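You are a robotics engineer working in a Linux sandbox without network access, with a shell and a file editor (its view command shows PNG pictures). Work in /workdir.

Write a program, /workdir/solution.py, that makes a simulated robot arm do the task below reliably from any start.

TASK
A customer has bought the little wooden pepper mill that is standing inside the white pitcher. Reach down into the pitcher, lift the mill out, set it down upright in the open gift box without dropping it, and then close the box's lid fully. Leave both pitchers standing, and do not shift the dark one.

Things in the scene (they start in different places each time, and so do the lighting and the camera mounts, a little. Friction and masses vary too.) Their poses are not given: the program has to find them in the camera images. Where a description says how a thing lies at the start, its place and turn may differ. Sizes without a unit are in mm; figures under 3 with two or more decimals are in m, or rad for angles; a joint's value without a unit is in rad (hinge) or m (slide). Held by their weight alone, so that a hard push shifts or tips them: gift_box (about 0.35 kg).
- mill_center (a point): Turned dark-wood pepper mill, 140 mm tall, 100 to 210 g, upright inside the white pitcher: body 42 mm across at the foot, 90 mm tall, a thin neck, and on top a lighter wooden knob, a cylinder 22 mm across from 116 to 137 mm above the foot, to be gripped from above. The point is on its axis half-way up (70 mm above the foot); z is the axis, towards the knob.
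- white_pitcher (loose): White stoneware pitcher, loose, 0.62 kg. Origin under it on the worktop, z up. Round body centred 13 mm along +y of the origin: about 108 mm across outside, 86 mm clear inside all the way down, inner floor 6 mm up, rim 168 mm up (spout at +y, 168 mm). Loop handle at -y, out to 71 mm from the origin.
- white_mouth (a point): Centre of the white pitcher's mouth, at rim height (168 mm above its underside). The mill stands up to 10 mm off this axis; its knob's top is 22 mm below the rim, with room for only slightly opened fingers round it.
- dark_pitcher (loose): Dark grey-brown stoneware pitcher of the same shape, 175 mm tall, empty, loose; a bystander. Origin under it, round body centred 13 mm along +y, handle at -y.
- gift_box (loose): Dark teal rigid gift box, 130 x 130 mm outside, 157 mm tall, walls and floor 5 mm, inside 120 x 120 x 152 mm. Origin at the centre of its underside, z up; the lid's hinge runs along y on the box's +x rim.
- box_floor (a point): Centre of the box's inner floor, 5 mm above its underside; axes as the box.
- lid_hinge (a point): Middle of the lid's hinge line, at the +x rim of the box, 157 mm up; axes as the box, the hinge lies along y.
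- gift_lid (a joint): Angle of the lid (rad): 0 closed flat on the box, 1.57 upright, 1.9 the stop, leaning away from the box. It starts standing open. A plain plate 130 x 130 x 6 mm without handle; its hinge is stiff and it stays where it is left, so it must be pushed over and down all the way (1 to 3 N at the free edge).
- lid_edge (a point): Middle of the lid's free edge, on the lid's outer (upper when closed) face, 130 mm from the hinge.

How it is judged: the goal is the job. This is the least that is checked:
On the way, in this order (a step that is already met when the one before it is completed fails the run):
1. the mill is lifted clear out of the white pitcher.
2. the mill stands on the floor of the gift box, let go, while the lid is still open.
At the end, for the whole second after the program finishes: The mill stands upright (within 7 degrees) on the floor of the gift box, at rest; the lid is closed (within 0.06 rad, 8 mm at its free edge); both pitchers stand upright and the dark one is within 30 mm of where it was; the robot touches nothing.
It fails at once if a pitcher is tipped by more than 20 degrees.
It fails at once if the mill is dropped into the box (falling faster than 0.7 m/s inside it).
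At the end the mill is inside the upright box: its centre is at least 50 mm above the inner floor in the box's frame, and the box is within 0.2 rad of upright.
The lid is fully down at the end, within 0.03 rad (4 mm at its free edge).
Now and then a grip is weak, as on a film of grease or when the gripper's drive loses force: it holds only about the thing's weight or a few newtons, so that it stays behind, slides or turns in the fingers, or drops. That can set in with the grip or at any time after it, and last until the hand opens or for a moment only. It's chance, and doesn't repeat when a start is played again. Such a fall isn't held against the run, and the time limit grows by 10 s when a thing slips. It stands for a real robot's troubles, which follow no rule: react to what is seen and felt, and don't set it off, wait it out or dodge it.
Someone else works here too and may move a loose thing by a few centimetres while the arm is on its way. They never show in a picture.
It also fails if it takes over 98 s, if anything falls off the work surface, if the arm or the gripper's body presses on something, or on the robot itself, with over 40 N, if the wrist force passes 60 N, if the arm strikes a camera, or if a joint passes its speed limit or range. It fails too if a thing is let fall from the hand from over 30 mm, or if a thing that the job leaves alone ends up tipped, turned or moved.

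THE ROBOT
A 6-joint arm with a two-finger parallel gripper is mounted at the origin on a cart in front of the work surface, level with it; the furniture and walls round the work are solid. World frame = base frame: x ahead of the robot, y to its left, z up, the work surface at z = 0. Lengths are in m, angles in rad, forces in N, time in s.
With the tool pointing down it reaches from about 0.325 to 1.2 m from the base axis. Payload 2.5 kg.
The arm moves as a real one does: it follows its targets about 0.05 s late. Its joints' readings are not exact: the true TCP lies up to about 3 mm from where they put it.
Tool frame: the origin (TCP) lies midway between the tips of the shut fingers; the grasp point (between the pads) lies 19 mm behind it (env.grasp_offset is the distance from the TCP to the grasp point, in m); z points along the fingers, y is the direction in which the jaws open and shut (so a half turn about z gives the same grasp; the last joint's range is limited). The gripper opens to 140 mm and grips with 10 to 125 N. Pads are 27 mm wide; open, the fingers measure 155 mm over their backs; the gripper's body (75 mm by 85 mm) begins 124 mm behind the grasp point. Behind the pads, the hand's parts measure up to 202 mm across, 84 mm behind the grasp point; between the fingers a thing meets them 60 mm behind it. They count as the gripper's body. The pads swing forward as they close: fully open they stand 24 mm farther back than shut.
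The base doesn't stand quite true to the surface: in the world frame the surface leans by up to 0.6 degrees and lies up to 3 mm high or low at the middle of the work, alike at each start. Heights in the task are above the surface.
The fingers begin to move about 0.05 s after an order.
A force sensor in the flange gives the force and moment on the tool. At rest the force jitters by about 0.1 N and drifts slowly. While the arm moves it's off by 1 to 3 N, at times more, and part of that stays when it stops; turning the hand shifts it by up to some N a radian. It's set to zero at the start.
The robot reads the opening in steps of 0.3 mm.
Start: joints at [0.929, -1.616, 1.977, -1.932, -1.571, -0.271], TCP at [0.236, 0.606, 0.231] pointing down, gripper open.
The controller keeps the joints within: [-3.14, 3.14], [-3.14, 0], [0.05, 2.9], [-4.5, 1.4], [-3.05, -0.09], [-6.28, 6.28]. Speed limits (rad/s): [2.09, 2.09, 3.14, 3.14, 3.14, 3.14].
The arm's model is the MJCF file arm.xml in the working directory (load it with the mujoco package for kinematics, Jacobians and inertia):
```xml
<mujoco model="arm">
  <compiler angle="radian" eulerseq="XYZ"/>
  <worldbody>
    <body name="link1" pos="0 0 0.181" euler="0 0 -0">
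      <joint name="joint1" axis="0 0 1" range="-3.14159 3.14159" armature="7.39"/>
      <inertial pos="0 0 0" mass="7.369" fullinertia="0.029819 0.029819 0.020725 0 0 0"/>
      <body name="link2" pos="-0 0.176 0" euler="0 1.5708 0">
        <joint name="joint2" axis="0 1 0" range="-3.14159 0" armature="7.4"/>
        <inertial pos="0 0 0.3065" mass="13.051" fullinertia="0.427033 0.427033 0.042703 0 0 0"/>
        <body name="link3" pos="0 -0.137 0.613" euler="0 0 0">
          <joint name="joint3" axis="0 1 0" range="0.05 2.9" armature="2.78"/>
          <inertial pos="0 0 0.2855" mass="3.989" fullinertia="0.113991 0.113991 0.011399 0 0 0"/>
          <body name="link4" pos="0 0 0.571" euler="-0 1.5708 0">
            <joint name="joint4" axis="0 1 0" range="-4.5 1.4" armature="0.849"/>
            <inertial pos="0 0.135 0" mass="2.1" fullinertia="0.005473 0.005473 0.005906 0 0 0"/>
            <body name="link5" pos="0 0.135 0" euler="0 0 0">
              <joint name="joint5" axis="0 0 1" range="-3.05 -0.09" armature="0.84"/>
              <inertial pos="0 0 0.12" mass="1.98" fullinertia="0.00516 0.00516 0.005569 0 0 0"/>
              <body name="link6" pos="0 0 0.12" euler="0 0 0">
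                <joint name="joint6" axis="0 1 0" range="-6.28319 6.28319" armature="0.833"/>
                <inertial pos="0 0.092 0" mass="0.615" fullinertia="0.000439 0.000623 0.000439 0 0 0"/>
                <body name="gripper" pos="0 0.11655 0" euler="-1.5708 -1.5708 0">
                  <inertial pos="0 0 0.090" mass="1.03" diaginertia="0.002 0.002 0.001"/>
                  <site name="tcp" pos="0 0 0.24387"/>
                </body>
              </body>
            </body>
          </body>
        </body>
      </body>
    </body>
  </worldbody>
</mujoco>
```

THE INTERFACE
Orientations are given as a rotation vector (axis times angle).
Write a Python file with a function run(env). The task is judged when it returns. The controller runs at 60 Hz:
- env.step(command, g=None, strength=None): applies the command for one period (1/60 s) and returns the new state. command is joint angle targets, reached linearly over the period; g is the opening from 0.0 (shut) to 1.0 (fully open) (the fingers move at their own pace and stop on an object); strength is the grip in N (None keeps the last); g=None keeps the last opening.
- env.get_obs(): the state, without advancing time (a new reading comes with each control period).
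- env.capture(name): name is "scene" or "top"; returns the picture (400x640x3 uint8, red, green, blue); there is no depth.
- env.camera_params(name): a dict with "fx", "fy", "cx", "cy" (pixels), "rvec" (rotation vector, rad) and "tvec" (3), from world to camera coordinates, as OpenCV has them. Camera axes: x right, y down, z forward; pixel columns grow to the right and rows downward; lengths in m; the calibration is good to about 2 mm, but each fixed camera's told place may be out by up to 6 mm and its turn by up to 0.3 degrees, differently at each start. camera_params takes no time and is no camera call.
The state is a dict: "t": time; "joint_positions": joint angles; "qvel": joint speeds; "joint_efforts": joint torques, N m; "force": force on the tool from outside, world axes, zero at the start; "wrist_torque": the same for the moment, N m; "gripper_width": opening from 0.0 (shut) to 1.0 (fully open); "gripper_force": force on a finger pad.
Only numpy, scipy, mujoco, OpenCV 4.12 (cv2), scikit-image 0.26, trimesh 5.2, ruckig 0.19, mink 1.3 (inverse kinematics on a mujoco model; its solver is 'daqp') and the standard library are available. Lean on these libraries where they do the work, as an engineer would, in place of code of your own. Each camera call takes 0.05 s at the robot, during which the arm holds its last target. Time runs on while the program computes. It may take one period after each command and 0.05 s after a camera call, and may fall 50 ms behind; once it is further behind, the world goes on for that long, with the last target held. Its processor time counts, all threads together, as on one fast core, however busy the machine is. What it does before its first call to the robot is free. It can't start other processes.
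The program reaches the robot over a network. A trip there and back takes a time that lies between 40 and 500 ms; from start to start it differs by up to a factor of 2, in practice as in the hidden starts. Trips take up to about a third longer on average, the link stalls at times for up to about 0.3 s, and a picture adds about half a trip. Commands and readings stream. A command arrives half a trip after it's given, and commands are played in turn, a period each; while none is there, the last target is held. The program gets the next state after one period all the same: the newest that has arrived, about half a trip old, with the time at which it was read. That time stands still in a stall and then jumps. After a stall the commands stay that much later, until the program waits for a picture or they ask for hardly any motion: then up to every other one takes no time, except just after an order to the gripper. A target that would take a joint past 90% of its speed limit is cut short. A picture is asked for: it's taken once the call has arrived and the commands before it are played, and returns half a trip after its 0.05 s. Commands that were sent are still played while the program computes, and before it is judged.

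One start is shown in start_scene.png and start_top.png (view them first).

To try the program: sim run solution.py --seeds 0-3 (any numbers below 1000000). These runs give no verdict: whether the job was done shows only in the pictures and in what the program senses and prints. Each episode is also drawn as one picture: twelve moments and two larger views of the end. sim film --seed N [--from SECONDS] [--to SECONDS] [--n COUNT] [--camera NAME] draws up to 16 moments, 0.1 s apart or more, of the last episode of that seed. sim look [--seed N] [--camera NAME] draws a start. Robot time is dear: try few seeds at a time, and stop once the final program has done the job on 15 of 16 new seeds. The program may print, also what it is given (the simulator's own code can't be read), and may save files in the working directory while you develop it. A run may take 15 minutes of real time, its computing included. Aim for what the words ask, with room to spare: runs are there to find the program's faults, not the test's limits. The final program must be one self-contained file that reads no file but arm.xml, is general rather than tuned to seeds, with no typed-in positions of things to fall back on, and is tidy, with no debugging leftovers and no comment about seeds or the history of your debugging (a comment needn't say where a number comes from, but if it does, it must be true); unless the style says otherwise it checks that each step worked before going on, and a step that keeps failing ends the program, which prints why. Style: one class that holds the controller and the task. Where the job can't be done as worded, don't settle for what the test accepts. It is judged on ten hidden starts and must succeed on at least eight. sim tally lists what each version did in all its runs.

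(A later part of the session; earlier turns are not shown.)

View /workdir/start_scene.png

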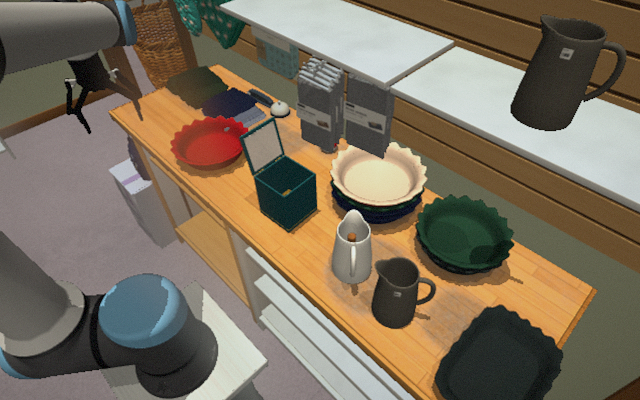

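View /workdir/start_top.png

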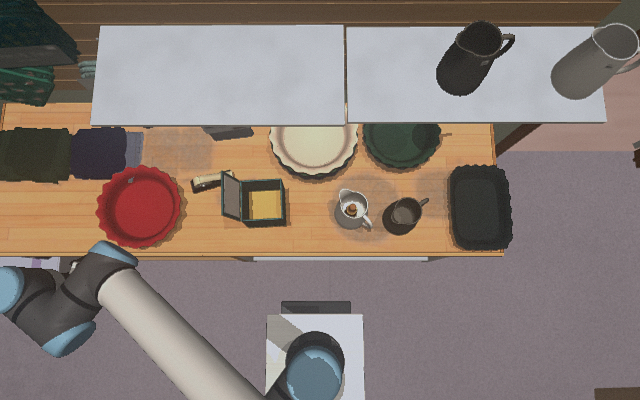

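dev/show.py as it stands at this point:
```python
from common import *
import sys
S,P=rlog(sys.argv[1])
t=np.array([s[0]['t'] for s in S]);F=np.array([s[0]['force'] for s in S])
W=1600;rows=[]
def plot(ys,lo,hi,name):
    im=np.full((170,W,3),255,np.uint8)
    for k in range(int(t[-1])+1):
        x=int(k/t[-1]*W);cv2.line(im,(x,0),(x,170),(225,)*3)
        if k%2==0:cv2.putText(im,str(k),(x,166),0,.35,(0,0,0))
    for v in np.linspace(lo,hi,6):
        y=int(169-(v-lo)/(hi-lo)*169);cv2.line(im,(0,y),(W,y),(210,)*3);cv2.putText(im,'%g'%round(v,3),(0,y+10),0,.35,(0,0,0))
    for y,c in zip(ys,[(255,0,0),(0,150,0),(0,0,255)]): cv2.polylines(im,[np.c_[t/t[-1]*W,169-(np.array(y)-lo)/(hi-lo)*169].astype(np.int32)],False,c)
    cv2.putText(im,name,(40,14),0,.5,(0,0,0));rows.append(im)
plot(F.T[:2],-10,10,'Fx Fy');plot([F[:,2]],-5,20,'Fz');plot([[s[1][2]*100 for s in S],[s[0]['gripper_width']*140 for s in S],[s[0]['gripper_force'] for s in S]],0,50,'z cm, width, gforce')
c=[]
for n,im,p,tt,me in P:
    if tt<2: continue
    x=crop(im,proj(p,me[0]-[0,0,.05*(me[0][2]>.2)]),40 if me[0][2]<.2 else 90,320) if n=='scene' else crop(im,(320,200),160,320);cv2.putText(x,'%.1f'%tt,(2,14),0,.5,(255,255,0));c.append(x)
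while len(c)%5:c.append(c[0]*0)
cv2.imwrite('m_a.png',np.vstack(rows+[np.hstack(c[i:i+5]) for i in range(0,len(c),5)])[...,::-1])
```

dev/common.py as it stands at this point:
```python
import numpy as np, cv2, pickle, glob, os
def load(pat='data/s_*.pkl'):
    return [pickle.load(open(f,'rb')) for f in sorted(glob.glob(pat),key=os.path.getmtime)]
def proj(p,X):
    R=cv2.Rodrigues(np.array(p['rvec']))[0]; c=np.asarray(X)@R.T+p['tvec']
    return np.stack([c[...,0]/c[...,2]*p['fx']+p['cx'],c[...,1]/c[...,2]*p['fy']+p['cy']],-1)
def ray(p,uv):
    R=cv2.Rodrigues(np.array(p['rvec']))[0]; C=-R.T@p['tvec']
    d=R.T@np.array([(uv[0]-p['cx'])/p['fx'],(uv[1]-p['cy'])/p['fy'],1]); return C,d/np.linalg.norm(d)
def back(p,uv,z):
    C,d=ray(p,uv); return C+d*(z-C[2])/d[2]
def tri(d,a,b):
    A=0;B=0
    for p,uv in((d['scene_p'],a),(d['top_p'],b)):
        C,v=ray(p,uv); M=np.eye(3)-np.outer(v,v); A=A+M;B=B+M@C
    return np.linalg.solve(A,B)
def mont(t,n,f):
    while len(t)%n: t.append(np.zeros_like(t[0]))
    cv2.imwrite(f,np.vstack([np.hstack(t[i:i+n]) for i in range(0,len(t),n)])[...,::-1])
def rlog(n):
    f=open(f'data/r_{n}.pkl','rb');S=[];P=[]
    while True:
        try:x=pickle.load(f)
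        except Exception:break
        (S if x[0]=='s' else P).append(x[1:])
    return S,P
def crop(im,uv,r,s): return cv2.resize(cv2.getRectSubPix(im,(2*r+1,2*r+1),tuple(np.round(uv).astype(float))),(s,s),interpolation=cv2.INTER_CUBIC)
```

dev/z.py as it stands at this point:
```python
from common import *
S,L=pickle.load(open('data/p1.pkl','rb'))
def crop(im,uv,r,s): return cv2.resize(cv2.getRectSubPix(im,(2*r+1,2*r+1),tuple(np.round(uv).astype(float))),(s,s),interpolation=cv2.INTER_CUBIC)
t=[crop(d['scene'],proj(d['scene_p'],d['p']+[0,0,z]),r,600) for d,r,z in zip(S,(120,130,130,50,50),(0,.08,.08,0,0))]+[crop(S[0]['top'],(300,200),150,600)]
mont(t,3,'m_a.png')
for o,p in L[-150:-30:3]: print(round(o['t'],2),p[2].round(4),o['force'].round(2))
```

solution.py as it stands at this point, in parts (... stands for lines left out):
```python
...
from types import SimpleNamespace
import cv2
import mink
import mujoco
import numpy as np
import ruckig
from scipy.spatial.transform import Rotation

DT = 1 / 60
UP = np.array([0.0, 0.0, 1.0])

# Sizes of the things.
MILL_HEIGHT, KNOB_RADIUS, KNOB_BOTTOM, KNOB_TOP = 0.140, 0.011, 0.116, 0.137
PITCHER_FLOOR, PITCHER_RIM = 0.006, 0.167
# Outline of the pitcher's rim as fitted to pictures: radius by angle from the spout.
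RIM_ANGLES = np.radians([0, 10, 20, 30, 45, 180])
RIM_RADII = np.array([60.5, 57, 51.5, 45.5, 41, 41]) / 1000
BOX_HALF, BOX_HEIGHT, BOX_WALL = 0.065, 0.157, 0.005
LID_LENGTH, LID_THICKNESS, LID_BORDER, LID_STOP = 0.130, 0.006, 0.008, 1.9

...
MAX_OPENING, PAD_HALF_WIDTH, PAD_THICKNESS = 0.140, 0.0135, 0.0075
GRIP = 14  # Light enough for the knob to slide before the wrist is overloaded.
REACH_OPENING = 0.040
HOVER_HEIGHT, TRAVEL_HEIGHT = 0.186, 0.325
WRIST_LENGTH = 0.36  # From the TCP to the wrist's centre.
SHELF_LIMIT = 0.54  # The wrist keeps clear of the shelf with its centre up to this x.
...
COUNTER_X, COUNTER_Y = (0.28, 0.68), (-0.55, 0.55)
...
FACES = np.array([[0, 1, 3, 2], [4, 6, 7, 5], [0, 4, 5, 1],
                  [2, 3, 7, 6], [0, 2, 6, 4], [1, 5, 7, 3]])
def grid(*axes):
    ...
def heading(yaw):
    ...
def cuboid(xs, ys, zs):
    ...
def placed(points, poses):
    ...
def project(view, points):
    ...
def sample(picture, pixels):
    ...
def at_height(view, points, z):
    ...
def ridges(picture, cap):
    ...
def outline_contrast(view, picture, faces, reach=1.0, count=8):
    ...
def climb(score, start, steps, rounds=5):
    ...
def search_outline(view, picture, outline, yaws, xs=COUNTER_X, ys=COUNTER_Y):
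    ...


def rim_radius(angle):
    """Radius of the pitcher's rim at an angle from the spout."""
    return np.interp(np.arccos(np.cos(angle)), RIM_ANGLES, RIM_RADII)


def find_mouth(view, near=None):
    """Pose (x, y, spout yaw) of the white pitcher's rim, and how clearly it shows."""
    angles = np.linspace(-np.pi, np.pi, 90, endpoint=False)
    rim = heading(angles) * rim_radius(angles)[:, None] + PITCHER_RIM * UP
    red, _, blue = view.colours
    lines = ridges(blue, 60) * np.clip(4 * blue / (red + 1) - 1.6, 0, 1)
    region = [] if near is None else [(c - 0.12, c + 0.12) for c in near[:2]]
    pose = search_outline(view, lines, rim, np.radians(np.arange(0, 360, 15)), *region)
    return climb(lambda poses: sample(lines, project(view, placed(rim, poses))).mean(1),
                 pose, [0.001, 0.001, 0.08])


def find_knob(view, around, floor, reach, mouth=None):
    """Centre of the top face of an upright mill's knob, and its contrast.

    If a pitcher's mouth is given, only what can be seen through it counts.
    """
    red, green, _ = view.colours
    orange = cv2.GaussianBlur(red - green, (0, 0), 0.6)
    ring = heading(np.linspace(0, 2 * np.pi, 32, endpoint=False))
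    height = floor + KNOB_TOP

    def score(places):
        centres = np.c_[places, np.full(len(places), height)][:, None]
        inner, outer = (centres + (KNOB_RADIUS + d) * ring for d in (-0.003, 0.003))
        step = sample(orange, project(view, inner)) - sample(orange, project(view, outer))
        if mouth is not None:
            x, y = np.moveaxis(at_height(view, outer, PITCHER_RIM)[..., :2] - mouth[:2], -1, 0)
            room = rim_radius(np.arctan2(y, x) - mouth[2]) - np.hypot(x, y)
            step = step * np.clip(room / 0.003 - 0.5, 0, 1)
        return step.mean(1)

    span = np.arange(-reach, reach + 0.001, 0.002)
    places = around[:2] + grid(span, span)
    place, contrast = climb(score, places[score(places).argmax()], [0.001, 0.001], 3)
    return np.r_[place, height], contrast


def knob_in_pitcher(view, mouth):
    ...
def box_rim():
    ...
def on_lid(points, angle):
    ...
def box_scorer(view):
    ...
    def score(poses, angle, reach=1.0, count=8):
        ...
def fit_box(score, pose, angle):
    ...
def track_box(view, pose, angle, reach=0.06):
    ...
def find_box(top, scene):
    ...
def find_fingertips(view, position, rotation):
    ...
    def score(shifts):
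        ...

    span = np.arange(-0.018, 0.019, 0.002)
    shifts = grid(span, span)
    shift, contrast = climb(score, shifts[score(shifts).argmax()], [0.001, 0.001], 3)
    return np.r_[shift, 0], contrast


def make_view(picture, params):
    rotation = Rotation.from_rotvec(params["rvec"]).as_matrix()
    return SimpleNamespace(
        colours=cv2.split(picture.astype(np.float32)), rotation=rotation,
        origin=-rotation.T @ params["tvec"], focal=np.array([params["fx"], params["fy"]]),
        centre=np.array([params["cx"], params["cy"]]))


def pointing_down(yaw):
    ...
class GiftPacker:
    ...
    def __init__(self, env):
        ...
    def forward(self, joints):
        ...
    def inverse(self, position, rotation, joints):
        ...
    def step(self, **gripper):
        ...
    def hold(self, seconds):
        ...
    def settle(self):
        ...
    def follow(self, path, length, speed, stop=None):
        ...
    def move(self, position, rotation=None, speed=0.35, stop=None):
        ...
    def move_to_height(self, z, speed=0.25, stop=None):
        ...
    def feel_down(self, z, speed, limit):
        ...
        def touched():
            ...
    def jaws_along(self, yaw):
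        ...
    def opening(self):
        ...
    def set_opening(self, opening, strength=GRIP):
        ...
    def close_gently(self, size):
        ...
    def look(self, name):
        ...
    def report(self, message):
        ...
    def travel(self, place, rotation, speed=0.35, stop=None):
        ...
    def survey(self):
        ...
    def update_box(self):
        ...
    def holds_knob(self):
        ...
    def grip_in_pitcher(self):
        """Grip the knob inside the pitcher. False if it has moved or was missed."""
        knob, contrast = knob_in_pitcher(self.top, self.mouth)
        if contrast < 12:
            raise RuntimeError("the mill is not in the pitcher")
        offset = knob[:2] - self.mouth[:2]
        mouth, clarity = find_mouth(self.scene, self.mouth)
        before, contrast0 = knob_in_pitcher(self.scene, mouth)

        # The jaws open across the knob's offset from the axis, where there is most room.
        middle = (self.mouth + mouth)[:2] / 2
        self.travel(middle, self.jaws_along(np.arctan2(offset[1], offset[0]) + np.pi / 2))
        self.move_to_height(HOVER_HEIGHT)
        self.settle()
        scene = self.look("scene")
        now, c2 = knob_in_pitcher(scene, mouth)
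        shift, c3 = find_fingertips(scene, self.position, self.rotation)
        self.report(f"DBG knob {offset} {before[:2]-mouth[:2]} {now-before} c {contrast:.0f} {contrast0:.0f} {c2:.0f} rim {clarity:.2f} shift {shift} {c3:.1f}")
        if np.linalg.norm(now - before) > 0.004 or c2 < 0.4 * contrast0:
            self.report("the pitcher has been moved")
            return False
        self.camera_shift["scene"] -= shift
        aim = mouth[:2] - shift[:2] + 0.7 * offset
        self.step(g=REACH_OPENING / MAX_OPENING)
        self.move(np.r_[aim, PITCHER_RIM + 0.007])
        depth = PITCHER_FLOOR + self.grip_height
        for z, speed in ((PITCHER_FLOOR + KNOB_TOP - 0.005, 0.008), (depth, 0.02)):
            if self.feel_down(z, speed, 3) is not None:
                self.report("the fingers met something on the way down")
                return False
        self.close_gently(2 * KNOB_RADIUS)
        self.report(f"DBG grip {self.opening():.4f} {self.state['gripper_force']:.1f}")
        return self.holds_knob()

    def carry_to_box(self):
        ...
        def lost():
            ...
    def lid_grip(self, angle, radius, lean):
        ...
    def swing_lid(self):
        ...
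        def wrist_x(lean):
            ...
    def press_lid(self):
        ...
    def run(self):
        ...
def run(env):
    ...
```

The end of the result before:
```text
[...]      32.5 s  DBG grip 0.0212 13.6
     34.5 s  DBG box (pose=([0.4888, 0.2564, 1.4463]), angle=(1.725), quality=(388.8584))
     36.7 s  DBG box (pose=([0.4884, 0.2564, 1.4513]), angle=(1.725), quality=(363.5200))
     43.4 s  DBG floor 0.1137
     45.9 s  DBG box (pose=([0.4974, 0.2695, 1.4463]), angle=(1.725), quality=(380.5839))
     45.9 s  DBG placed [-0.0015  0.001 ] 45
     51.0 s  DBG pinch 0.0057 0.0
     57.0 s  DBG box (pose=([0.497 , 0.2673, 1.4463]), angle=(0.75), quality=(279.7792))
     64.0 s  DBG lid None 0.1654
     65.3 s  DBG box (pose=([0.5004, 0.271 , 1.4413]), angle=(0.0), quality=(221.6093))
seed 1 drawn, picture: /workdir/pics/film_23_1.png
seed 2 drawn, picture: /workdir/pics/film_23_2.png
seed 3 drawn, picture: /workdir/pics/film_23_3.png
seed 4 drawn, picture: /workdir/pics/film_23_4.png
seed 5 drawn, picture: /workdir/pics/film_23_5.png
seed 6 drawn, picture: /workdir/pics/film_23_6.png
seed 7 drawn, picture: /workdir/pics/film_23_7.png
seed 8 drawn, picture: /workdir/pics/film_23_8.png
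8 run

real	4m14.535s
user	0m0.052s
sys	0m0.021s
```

```bash
cd /workdir; python dev/show.py 09100; cat > dev/z.py <<'E'
from common import *
import sys; sys.path.insert(0,'.')
from solution import *
t=[]
for n in '77895 89903 09100 26494 99896 30611'.split():
    S,P=rlog(n)
    for c,im,p,tt,me in P[-2:]: t.append(crop(im,proj(p,np.r_[me[0][:2],.14]),52,300))
for n in '77895 89903 74321 09100 26494 99896 03905 30611'.split():
    S,P=rlog(n);c,im,p,tt,me=P[2];v=make_view(im,p);sh,_=find_fingertips(v,*me)
    o=np.round(proj(p,me[0]));x=crop(im,o,37,300)
    uv=project(v,me[0]+sh+cuboid([-.0135,.0135],[-.0075,.0075],[-.03,0])@me[1].T)
    cv2.polylines(x,list(np.round((uv-o+37.5)*4-.5).astype(np.int32)),True,(255,255,0));t.append(x)
mont(t,6,'m_b.png')
for n in ('26494','30611'):
    S,P=rlog(n)
    for o,p,*_ in S[::4]:
        if 14.3<o['t']<15.3: print(n,round(o['t'],2),p[2].round(3),o['force'][2].round(1),round(o['gripper_width']*140,1),round(o['gripper_force'],1))
E
python dev/z.py
```

View /workdir/m_a.png

View /workdir/m_b.png

```text
26494 14.33 0.114 0.4 21.6 3.6
26494 14.4 0.114 0.4 21.6 3.6
26494 14.47 0.114 -0.0 21.6 3.6
26494 14.53 0.114 0.3 21.6 3.6
26494 14.6 0.115 0.1 21.6 3.6
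26494 14.67 0.12 0.1 21.6 3.6
26494 14.73 0.128 -0.6 21.6 3.6
26494 14.8 0.137 -1.8 21.6 3.5
26494 14.87 0.147 -1.5 21.6 3.1
26494 14.93 0.157 -1.3 21.6 2.5
26494 15.0 0.167 -0.7 21.2 2.2
26494 15.07 0.177 -0.5 4.4 0.0
26494 15.13 0.184 0.1 0.0 0.0
26494 15.2 0.184 -0.3 0.0 0.0
26494 15.27 0.184 0.7 0.0 0.0
30611 14.32 0.114 1.5 20.9 13.6
30611 14.38 0.114 1.6 20.9 13.6
30611 14.46 0.114 1.6 20.9 13.6
30611 14.53 0.114 1.5 20.9 13.6
30611 14.59 0.115 1.9 20.9 13.6
30611 14.66 0.12 1.7 20.9 13.6
30611 14.72 0.128 0.5 20.9 13.6
30611 14.79 0.137 -2.9 20.9 13.7
30611 14.86 0.147 -3.5 20.9 13.6
30611 14.93 0.157 -2.5 20.9 11.7
30611 14.99 0.167 -0.6 20.9 9.3
30611 15.06 0.177 -0.8 20.2 10.0
30611 15.12 0.187 -1.3 1.7 0.0
30611 15.19 0.192 -1.8 0.0 0.0
30611 15.26 0.192 -0.5 0.0 0.0
```

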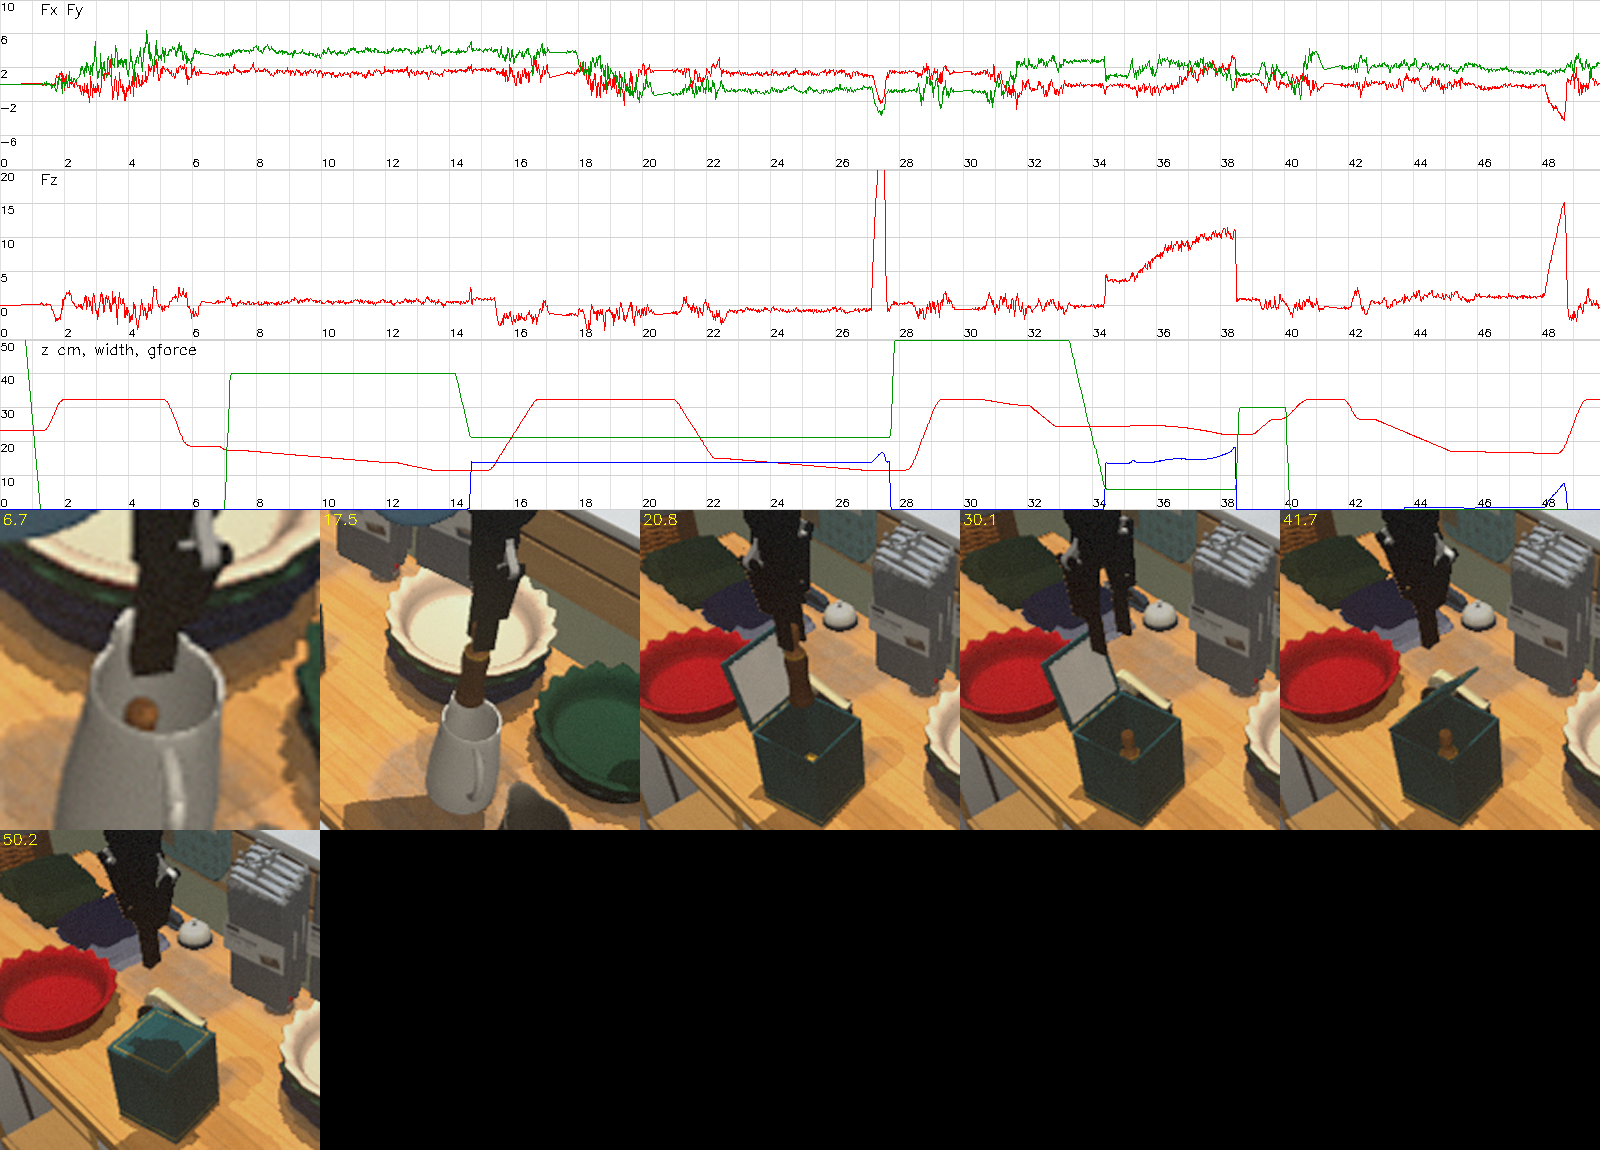

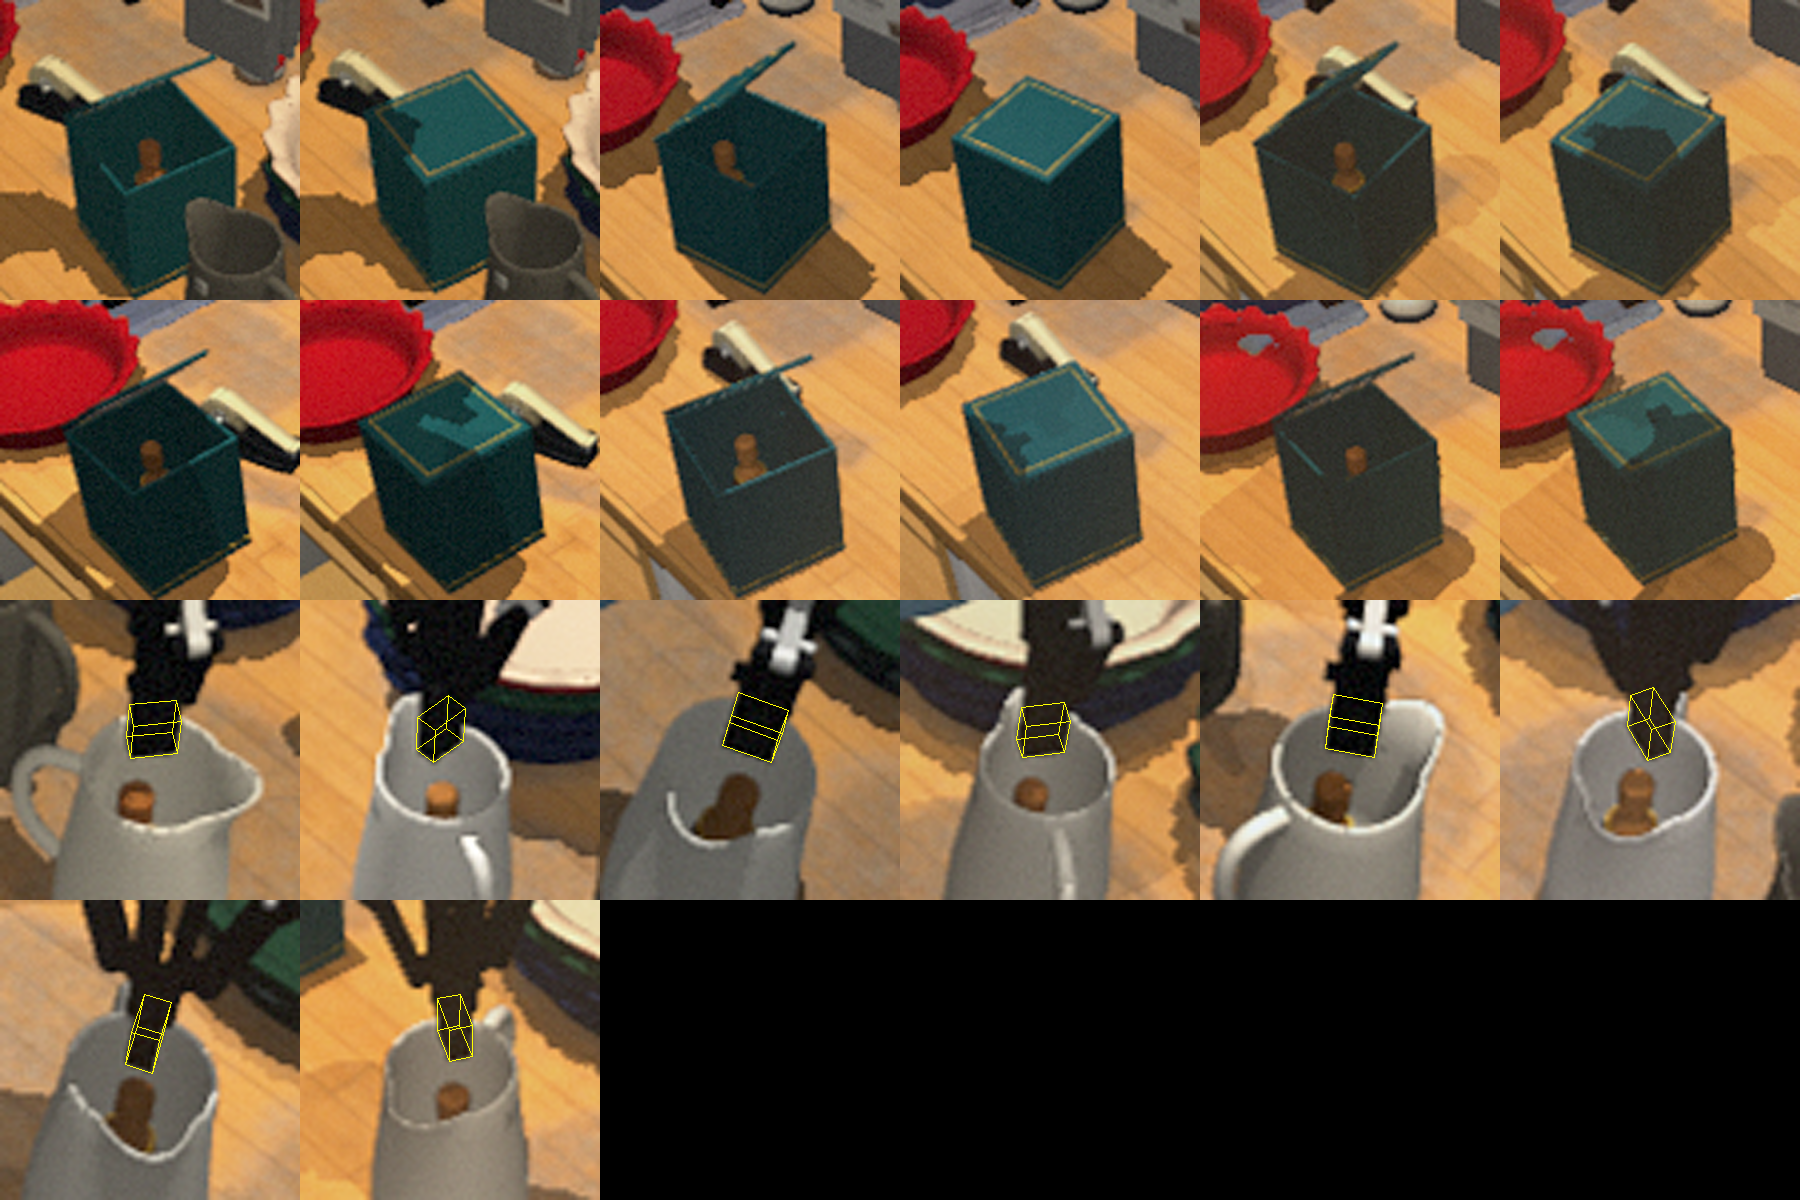

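```bash
cd /workdir; python - <<'E'
s=open('solution.py').read()
s=s.replace("c2 < 0.4 * contrast0","c2 < 6").replace('''            return False
        self.update_box()
        for _ in range(3):''','''            return False
        for _ in range(3):''')
open('solution.py','w').write(s)
E
cat > dev/drop.py <<'E'

_step=GiftPacker.step
def _dstep(self,**k):
    if not getattr(self,'dropped',0) and hasattr(self,'box') and self.holds_knob() and self.state['gripper_force']>2 and self.position[2]>.32:
        u=(self.position[1]-self.mouth[1])/(self.box.pose[1]-self.mouth[1]); want=DROP[self.env.n]
        if u>min(want,.97):
            self.n=getattr(self,'n',0)+1
            if want<1 or self.n>20: self.dropped=1; k=dict(g=.2); print('DROP',self.state['t'],self.position)
    _step(self,**k)
GiftPacker.step=_dstep
E
cat solution.py dev/wrap.py dev/drop.py > dev/dropped.py; cat >> dev/dropped.py <<'E'
DROP={'99193':.45,'77895':1,'89903':-1,'74321':.33,'09100':.72}
def _r(self):
    self.survey(); self.grip_in_pitcher(); self.carry_to_box(); self.survey()
GiftPacker.run=_r
E
sim run dev/dropped.py --seeds 0-4 | grep -v "DBG"; cat > dev/z.py <<'E'
from common import *
import sys
t=[]
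for n in sys.argv[1:]:
    S,P=rlog(n)
    for c,im,p,tt,me in P[-2:]: t.append(crop(im,proj(p,[.46,0,.08]),112,450))
mont(t,4,'m_b.png')
E
python dev/z.py 99193 77895 89903 74321 09100
```

View /workdir/m_b.png

```text
seed 0: ran (20.38 s, 1.12 s of it while the program computed)
  peaks (forces smoothed over 0.04 s; joint_speed as a share of its limit): {'wrist_N': 2.34, 'joint_speed': 0.55}
  printed:
    LOG 99193
seed 1: ran (24.55 s, 1.15 s of it while the program computed)
  peaks (forces smoothed over 0.04 s; joint_speed as a share of its limit): {'wrist_N': 2.61, 'joint_speed': 0.47}
  printed:
    LOG 77895
    DROP 19.25 [0.5256 0.1616 0.325 ]
seed 2: ran (20.65 s, 1.04 s of it while the program computed)
  peaks (forces smoothed over 0.04 s; joint_speed as a share of its limit): {'wrist_N': 2.82, 'joint_speed': 0.59}
  printed:
    LOG 89903
    DROP 15.725 [ 0.4879 -0.1231  0.321 ]
seed 3: ran (23.41 s, 1.0 s of it while the program computed)
  peaks (forces smoothed over 0.04 s; joint_speed as a share of its limit): {'wrist_N': 3.18, 'joint_speed': 0.57}
  printed:
    LOG 74321
    DROP 18.05 [ 0.4665 -0.1455  0.325 ]
seed 4: ran (23.38 s, 0.91 s of it while the program computed)
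  peaks (forces smoothed over 0.04 s; joint_speed as a share of its limit): {'wrist_N': 2.58, 'joint_speed': 0.49}
  printed:
    LOG 09100
    DROP 18.5667 [0.4806 0.1142 0.325 ]
seed 0 drawn, picture: /workdir/pics/film_28_0.png
seed 1 drawn, picture: /workdir/pics/film_28_1.png
seed 2 drawn, picture: /workdir/pics/film_28_2.png
seed 3 drawn, picture: /workdir/pics/film_28_3.png
seed 4 drawn, picture: /workdir/pics/film_28_4.png
5 run
```

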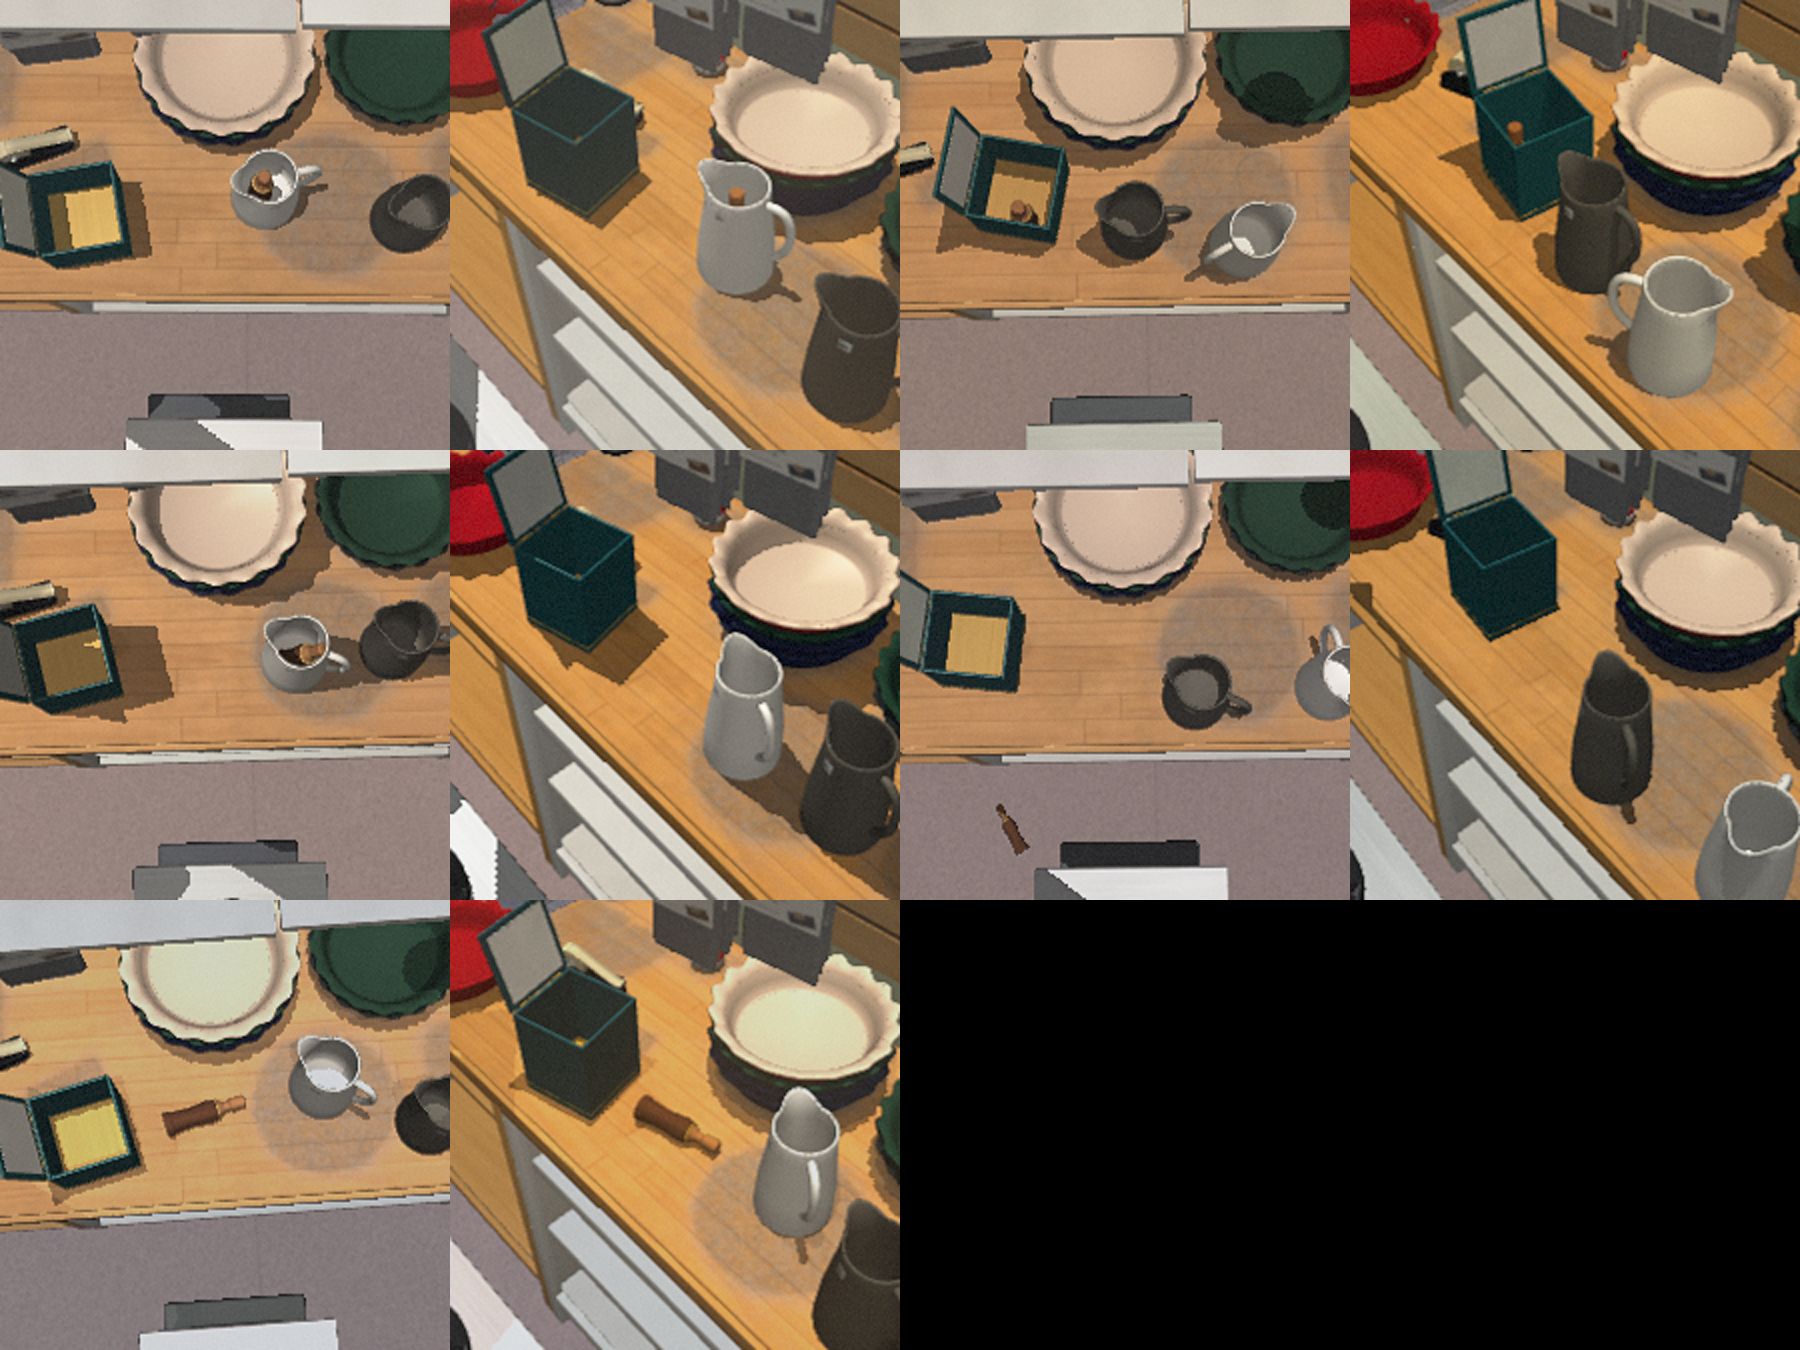

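```bash
cd /workdir; python - <<'E'
s=open('solution.py').read()
s=s.replace('''PITCHER_FLOOR, PITCHER_RIM =''','''KNOB_MIDDLE, FOOT_RADIUS = (KNOB_BOTTOM + KNOB_TOP) / 2, 0.021
# Rough profile of the mill: radius by height above its foot.
MILL_LEVELS = np.array([4, 14, 25, 36, 47, 58, 69, 80, 88, 120, 127, 134]) / 1000
MILL_RADII = np.array([21, 20, 18, 17, 17, 17, 18, 19, 18, 11, 11, 11]) / 1000
PITCHER_FLOOR, PITCHER_RIM =''')
s=s.replace('''def make_view''','''def mill_scorer(view):
    """A function that rates mill poses (knob middles, axes): brown inside, an edge all round."""
    tones = [cv2.GaussianBlur(np.log(colour + 10), (0, 0), 0.7) for colour in view.colours]
    brown = np.interp(tones[0] - tones[1], [0.15, 0.4, 0.7, 0.9], [0, 1, 1, 0]).astype(np.float32)
    levels = np.r_[MILL_LEVELS, MILL_LEVELS, 0, 0, MILL_HEIGHT][:, None] - KNOB_MIDDLE
    radii = np.r_[MILL_RADII, -MILL_RADII, -0.008, 0.008, 0][:, None]
    ends = np.r_[np.zeros(2 * len(MILL_LEVELS)), -1, -1, 1][:, None]

    def score(knobs, axes, margin=0.004):
        sight = knobs - view.origin
        across = np.cross(axes, sight)
        across /= np.linalg.norm(across, axis=1, keepdims=True)
        nearer, across, axes = np.cross(axes, across)[:, None], across[:, None], axes[:, None]
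        bulge = -np.sign(np.sum(axes * sight[:, None], -1, keepdims=True)) * nearer
        outline = knobs[:, None] + levels * axes + radii * across + (ends < 0) * 0.019 * bulge
        outward = margin * np.where(ends, ends * axes, np.sign(radii) * across)
        inside, outside = project(view, outline - outward), project(view, outline + outward)
        step = np.linalg.norm([sample(t, inside) - sample(t, outside) for t in tones], axis=0)
        core = sample(brown, project(view, knobs[:, None] + (levels - 0.006 * ends) * axes))
        return (np.minimum(core, sample(brown, inside)) * np.tanh(1.5 * step)).mean(1)
    return score


def resting_mill(poses, floor):
    """Knob middles and axes of mills resting on a floor, from (knob x, y, lean yaw, tilt)."""
    x, y, yaw, tilt = np.atleast_2d(poses).T
    z = floor + FOOT_RADIUS * np.abs(np.sin(tilt)) + KNOB_MIDDLE * np.cos(tilt)
    return np.c_[x, y, z], heading(yaw) * np.sin(tilt)[:, None] + UP * np.cos(tilt)[:, None]


def find_mill(views, poses, floor):
    """The resting mill that best fits the pictures, starting from the given poses."""
    scorers = [mill_scorer(view) for view in views]

    def score(candidates, margin=0.004):
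        return np.mean([rate(*resting_mill(candidates, floor), margin) for rate in scorers], 0)

    values = np.concatenate([score(part, 0.007) for part in np.array_split(poses, 16)])
    pose, quality = max((climb(score, start, [0.003, 0.003, 0.08, 0.04], 3)
                         for start in poses[np.argsort(values)[-4:]]), key=lambda fit: fit[1])
    knob, axis = (rows[0] for rows in resting_mill(pose, floor))
    return SimpleNamespace(knob=knob, axis=axis, tilt=abs(pose[3]), quality=quality)


def in_frame(points, pose):
    """World points in the frame of a thing at the pose (x, y, yaw)."""
    return placed(points - np.r_[pose[:2], 0], [0, 0, -pose[2]])[0]


def mill_in_box(views, box):
    span = np.arange(-0.049, 0.05, 0.007)
    places = placed(grid(span, span, [0]), box.pose)[0, :, :2]
    leans = np.vstack([[0, 0], grid(np.radians(np.arange(0, 360, 15)), np.arange(0.3, 1.1, 0.15))])
    poses = np.c_[np.repeat(places, len(leans), 0), np.tile(leans, (len(places), 1))]
    knobs, axes = resting_mill(poses, BOX_WALL)
    feet = in_frame(knobs - KNOB_MIDDLE * axes, box.pose)
    return find_mill(views, poses[np.abs(feet[:, :2]).max(1) < 0.046], BOX_WALL)


def mill_on_counter(views, earlier):
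    """The mill lying or standing where the first view has grown darker than an earlier one."""
    darker = cv2.GaussianBlur(earlier.colours[0] - views[0].colours[0], (0, 0), 1.5)
    places = grid(np.arange(*COUNTER_X, 0.007), np.arange(*COUNTER_Y, 0.007), [FOOT_RADIUS])
    places = places[np.argsort(sample(darker, project(views[0], places)))[-500:], :2]
    yaws = np.radians(np.arange(0, 360, 10))
    lying = np.c_[0.08 * heading(yaws)[:, :2], yaws, np.full(len(yaws), np.pi / 2)]
    poses = np.pad(places, [(0, 0), (0, 2)])[:, None] + np.vstack([np.zeros(4), lying])
    return find_mill(views, poses.reshape(-1, 4), 0)


def tilt_in_hand(view, knob, rotation):
    """How far the held mill has turned about the jaws' axis, and how well that fits."""
    rate = mill_scorer(view)

    def score(slips):
        x, z, tilt = slips.T
        return rate(knob + np.c_[x, 0 * x, z] @ rotation.T,
                    -np.c_[np.sin(tilt), 0 * x, np.cos(tilt)] @ rotation.T)

    slips = grid(np.arange(-0.012, 0.013, 0.004), np.arange(-0.008, 0.025, 0.004),
                 np.arange(-1.6, 1.61, 0.05))
    slip, quality = climb(score, slips[score(slips).argmax()], [0.001, 0.001, 0.02], 2)
    return slip[2], quality


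def make_view''')
a=s.index("def find_mouth");b=s.index("def find_knob")
s=s[:a]+'''def find_mouth(view, near=None, dark=False):
    """Pose (x, y, spout yaw) of the white or the dark pitcher's rim, and how clearly it shows."""
    angles = np.linspace(-np.pi, np.pi, 90, endpoint=False)
    rim = heading(angles) * rim_radius(angles)[:, None] + PITCHER_RIM * UP
    red, green, blue = view.colours
    if dark:
        rim *= DARK_PITCHER_SCALE
        lines = ridges(blue, 20) * (red < 125) * (red > green - 5)
    else:
        lines = ridges(blue, 60)
    lines *= np.clip(4 * blue / (red + 1) - 1.6, 0, 1)
    region = [] if near is None else [(c - 0.12, c + 0.12) for c in near[:2]]
    pose = search_outline(view, lines, rim, np.radians(np.arange(0, 360, 15)), *region)
    return climb(lambda poses: sample(lines, project(view, placed(rim, poses))).mean(1),
                 pose, [0.001, 0.001, 0.08])


'''+s[b:]
s=s.replace("PITCHER_FLOOR, PITCHER_RIM = 0.006, 0.167","PITCHER_FLOOR, PITCHER_RIM, PITCHER_RADIUS, DARK_PITCHER_SCALE = 0.006, 0.167, 0.056, 175 / 168")
open('solution.py','w').write(s)
E
cat > dev/z.py <<'E'
from common import *
import sys,time; sys.path.insert(0,'.')
from solution import *
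np.set_printoptions(precision=3,suppress=True,linewidth=200)
t=[]
def draw(im,v,k,a):
    o=np.round(project(v,k-.06*a));x=crop(im,o,37,300);c=np.cross(a,k-v.origin);c/=np.linalg.norm(c)
    for sg in(1,-1):
        for u in (project(v,k+(MILL_LEVELS[:,None]-KNOB_MIDDLE)*a+sg*MILL_RADII[:,None]*c)-o+37.5)*4-.5: cv2.circle(x,tuple(np.round(u).astype(int)),1,(0,255,255),-1)
    t.append(x)
for n in '99193 77895 89903 74321 09100'.split():
    S,P=rlog(n);V=[make_view(p[1],p[2]) for p in P[-2:]];m=find_mouth(V[0])[0];m2=find_mouth(V[1],m)[0];V[0].origin=V[0].origin+np.r_[(m2-m)[:2],0]
    b=find_box(*V);t0=time.time();A=mill_in_box(V,b);B=mill_on_counter(V,make_view(*P[0][1:3]));k,c=knob_in_pitcher(V[0],m2);print(n,k[:2]-m2[:2],c,'\n ',A,'\n ',B,time.time()-t0)
    for M,ok in((A,n=='77895'),(B,n=='09100')):
        if ok:
            for p,v in zip(P[-2:],V): draw(p[1],v,M.knob,M.axis)
for n in '26494 99896 30611'.split():
    S,P=rlog(n)
    for p in P[-5:-2]:
        v=make_view(p[1],p[2]);pos,R=p[4];print(n,tilt_in_hand(v,pos+[0,0,.019],R))
for d in load():
    v=make_view(d['top'],d['top_p']);m,q=find_mouth(v,dark=True);print(m,q);t.append(crop(d['top'],project(v,np.r_[m[:2],.174]),37,300))
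mont(t,6,'m_b.png')
for o,p,k,_ in S:
    if 32.0<o['t']<32.3 or 31.5<o['t']<32: print(round(o['t'],2),round(k.get('g',0)*140,1),round(o['gripper_width']*140,1),round(o['gripper_force'],1),end=' | ')
E
OMP_NUM_THREADS=1 python dev/z.py
```

View /workdir/m_b.png

```text
99193 [0.005 0.008] 26.48441481590271 
  namespace(knob=array([0.489, 0.24 , 0.133]), axis=array([-0.151, -0.129,  0.98 ]), tilt=np.float64(0.19999999999999998), quality=np.float32(0.074782304)) 
  namespace(knob=array([0.356, 0.626, 0.003]), axis=array([-0.04 ,  0.989, -0.14 ]), tilt=np.float64(1.7107963267948967), quality=np.float32(0.2719873)) 0.7079715728759766
77895 [ 0.016 -0.004] 0.8888697996735573 
  namespace(knob=array([0.484, 0.151, 0.133]), axis=array([-0.143, -0.108,  0.984]), tilt=np.float64(0.17999999999999997), quality=np.float32(0.31802452)) 
  namespace(knob=array([0.434, 0.144, 0.024]), axis=array([-0.232, -0.972,  0.02 ]), tilt=np.float64(1.5507963267948965), quality=np.float32(0.3385218)) 0.6272308826446533
89903 [-0.011 -0.009] 14.931385338306427 
  namespace(knob=array([0.51 , 0.213, 0.133]), axis=array([-0.133, -0.22 ,  0.966]), tilt=np.float64(0.26), quality=np.float32(0.087052904)) 
  namespace(knob=array([0.433, 0.439, 0.01 ]), axis=array([ 0.713, -0.695, -0.09 ]), tilt=np.float64(1.6607963267948966), quality=np.float32(0.37437403)) 0.6921672821044922
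74321 [-0.014  0.001] 0.6730866208672523 
  namespace(knob=array([0.469, 0.275, 0.133]), axis=array([-0.212, -0.128,  0.969]), tilt=np.float64(0.25), quality=np.float32(0.0968222)) 
  namespace(knob=array([0.492, 0.417, 0.029]), axis=array([0.516, 0.854, 0.06 ]), tilt=np.float64(1.5107963267948965), quality=np.float32(0.28193444)) 0.6491801738739014
09100 [0.007 0.016] 2.567333921790123 
  namespace(knob=array([0.452, 0.195, 0.11 ]), axis=array([-0.36 , -0.596,  0.718]), tilt=np.float64(0.7699999999999999), quality=np.float32(0.024357898)) 
  namespace(knob=array([ 0.508, -0.025,  0.015]), axis=array([ 0.227, -0.973, -0.05 ]), tilt=np.float64(1.6207963267948966), quality=np.float32(0.66812766)) 0.703521728515625
26494 (np.float64(0.040000000000001375), np.float32(0.54194045))
26494 (np.float64(0.040000000000001375), np.float32(0.72357506))
26494 (np.float64(-1.43), np.float32(0.10294222))
99896 (np.float64(0.05000000000000138), np.float32(0.44039595))
99896 (np.float64(0.020000000000001333), np.float32(0.6222032))
99896 (np.float64(1.2500000000000022), np.float32(0.09170533))
30611 (np.float64(1.3322676295501878e-15), np.float32(0.62894684))
30611 (np.float64(-0.009999999999998668), np.float32(0.61727536))
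30611 (np.float64(-1.6300000000000001), np.float32(0.11881147))
[ 0.413 -0.105  5.166] 0.17670667
[ 0.466 -0.286  5.156] 0.24072044
[ 0.469 -0.014  2.598] 0.20021227
[ 0.512 -0.287  0.005] 0.25524738
[ 0.449 -0.331  1.626] 0.19525519
[ 0.479 -0.047  0.645] 0.20339951
[ 0.49  -0.346  1.274] 0.21734227
[ 0.426 -0.027  2.456] 0.21054853
[ 0.467 -0.312  4.682] 0.20810153
[ 0.472 -0.121  2.244] 0.28033847
[ 0.492 -0.312  2.044] 0.18972619
[ 0.47  -0.313  0.08 ] 0.23678568
31.52 29.4 39.1 0.0 | 31.53 28.8 38.8 0.0 | 31.55 28.1 38.1 0.0 | 31.57 27.4 37.4 0.0 | 31.58 26.8 36.7 0.0 | 31.6 26.1 36.1 0.0 | 31.62 25.4 35.4 0.0 | 31.63 24.8 34.7 0.0 | 31.65 24.1 34.0 0.0 | 31.67 23.4 33.4 0.0 | 31.68 22.8 32.7 0.0 | 31.7 22.1 32.0 0.0 | 31.72 21.4 31.3 0.0 | 31.73 20.8 30.7 0.0 | 31.75 20.1 30.0 0.0 | 31.77 19.4 29.3 0.0 | 31.78 0.0 28.6 0.0 | 31.8 0 28.0 0.0 | 31.82 0 27.3 0.0 | 31.83 0 26.6 0.0 | 31.85 0 25.9 0.0 | 31.87 0 25.3 0.0 | 31.88 0 24.6 0.0 | 31.9 0 23.9 0.0 | 31.92 0 23.3 0.0 | 31.93 0 22.6 0.1 | 31.95 0 21.9 1.0 | 31.96 0 21.9 3.3 | 31.98 0 21.2 14.0 | 32.02 0 21.2 13.6 | 32.03 0 21.2 13.6 | 32.05 0 21.2 13.6 | 32.07 0 21.2 13.6 | 32.08 0 21.2 13.6 | 32.1 0 21.2 13.6 | 32.12 0 21.2 13.6 | 32.13 0 21.2 13.6 | 32.15 0 21.2 13.6 | 32.16 0 21.2 13.6 | 32.18 0 21.2 13.6 | 32.2 0 21.2 13.6 | 32.22 0 21.2 13.6 | 32.23 0 21.2 13.6 | 32.25 0 21.2 13.6 | 32.26 0 21.2 13.6 | 32.28 0 21.2 13.6 |
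```

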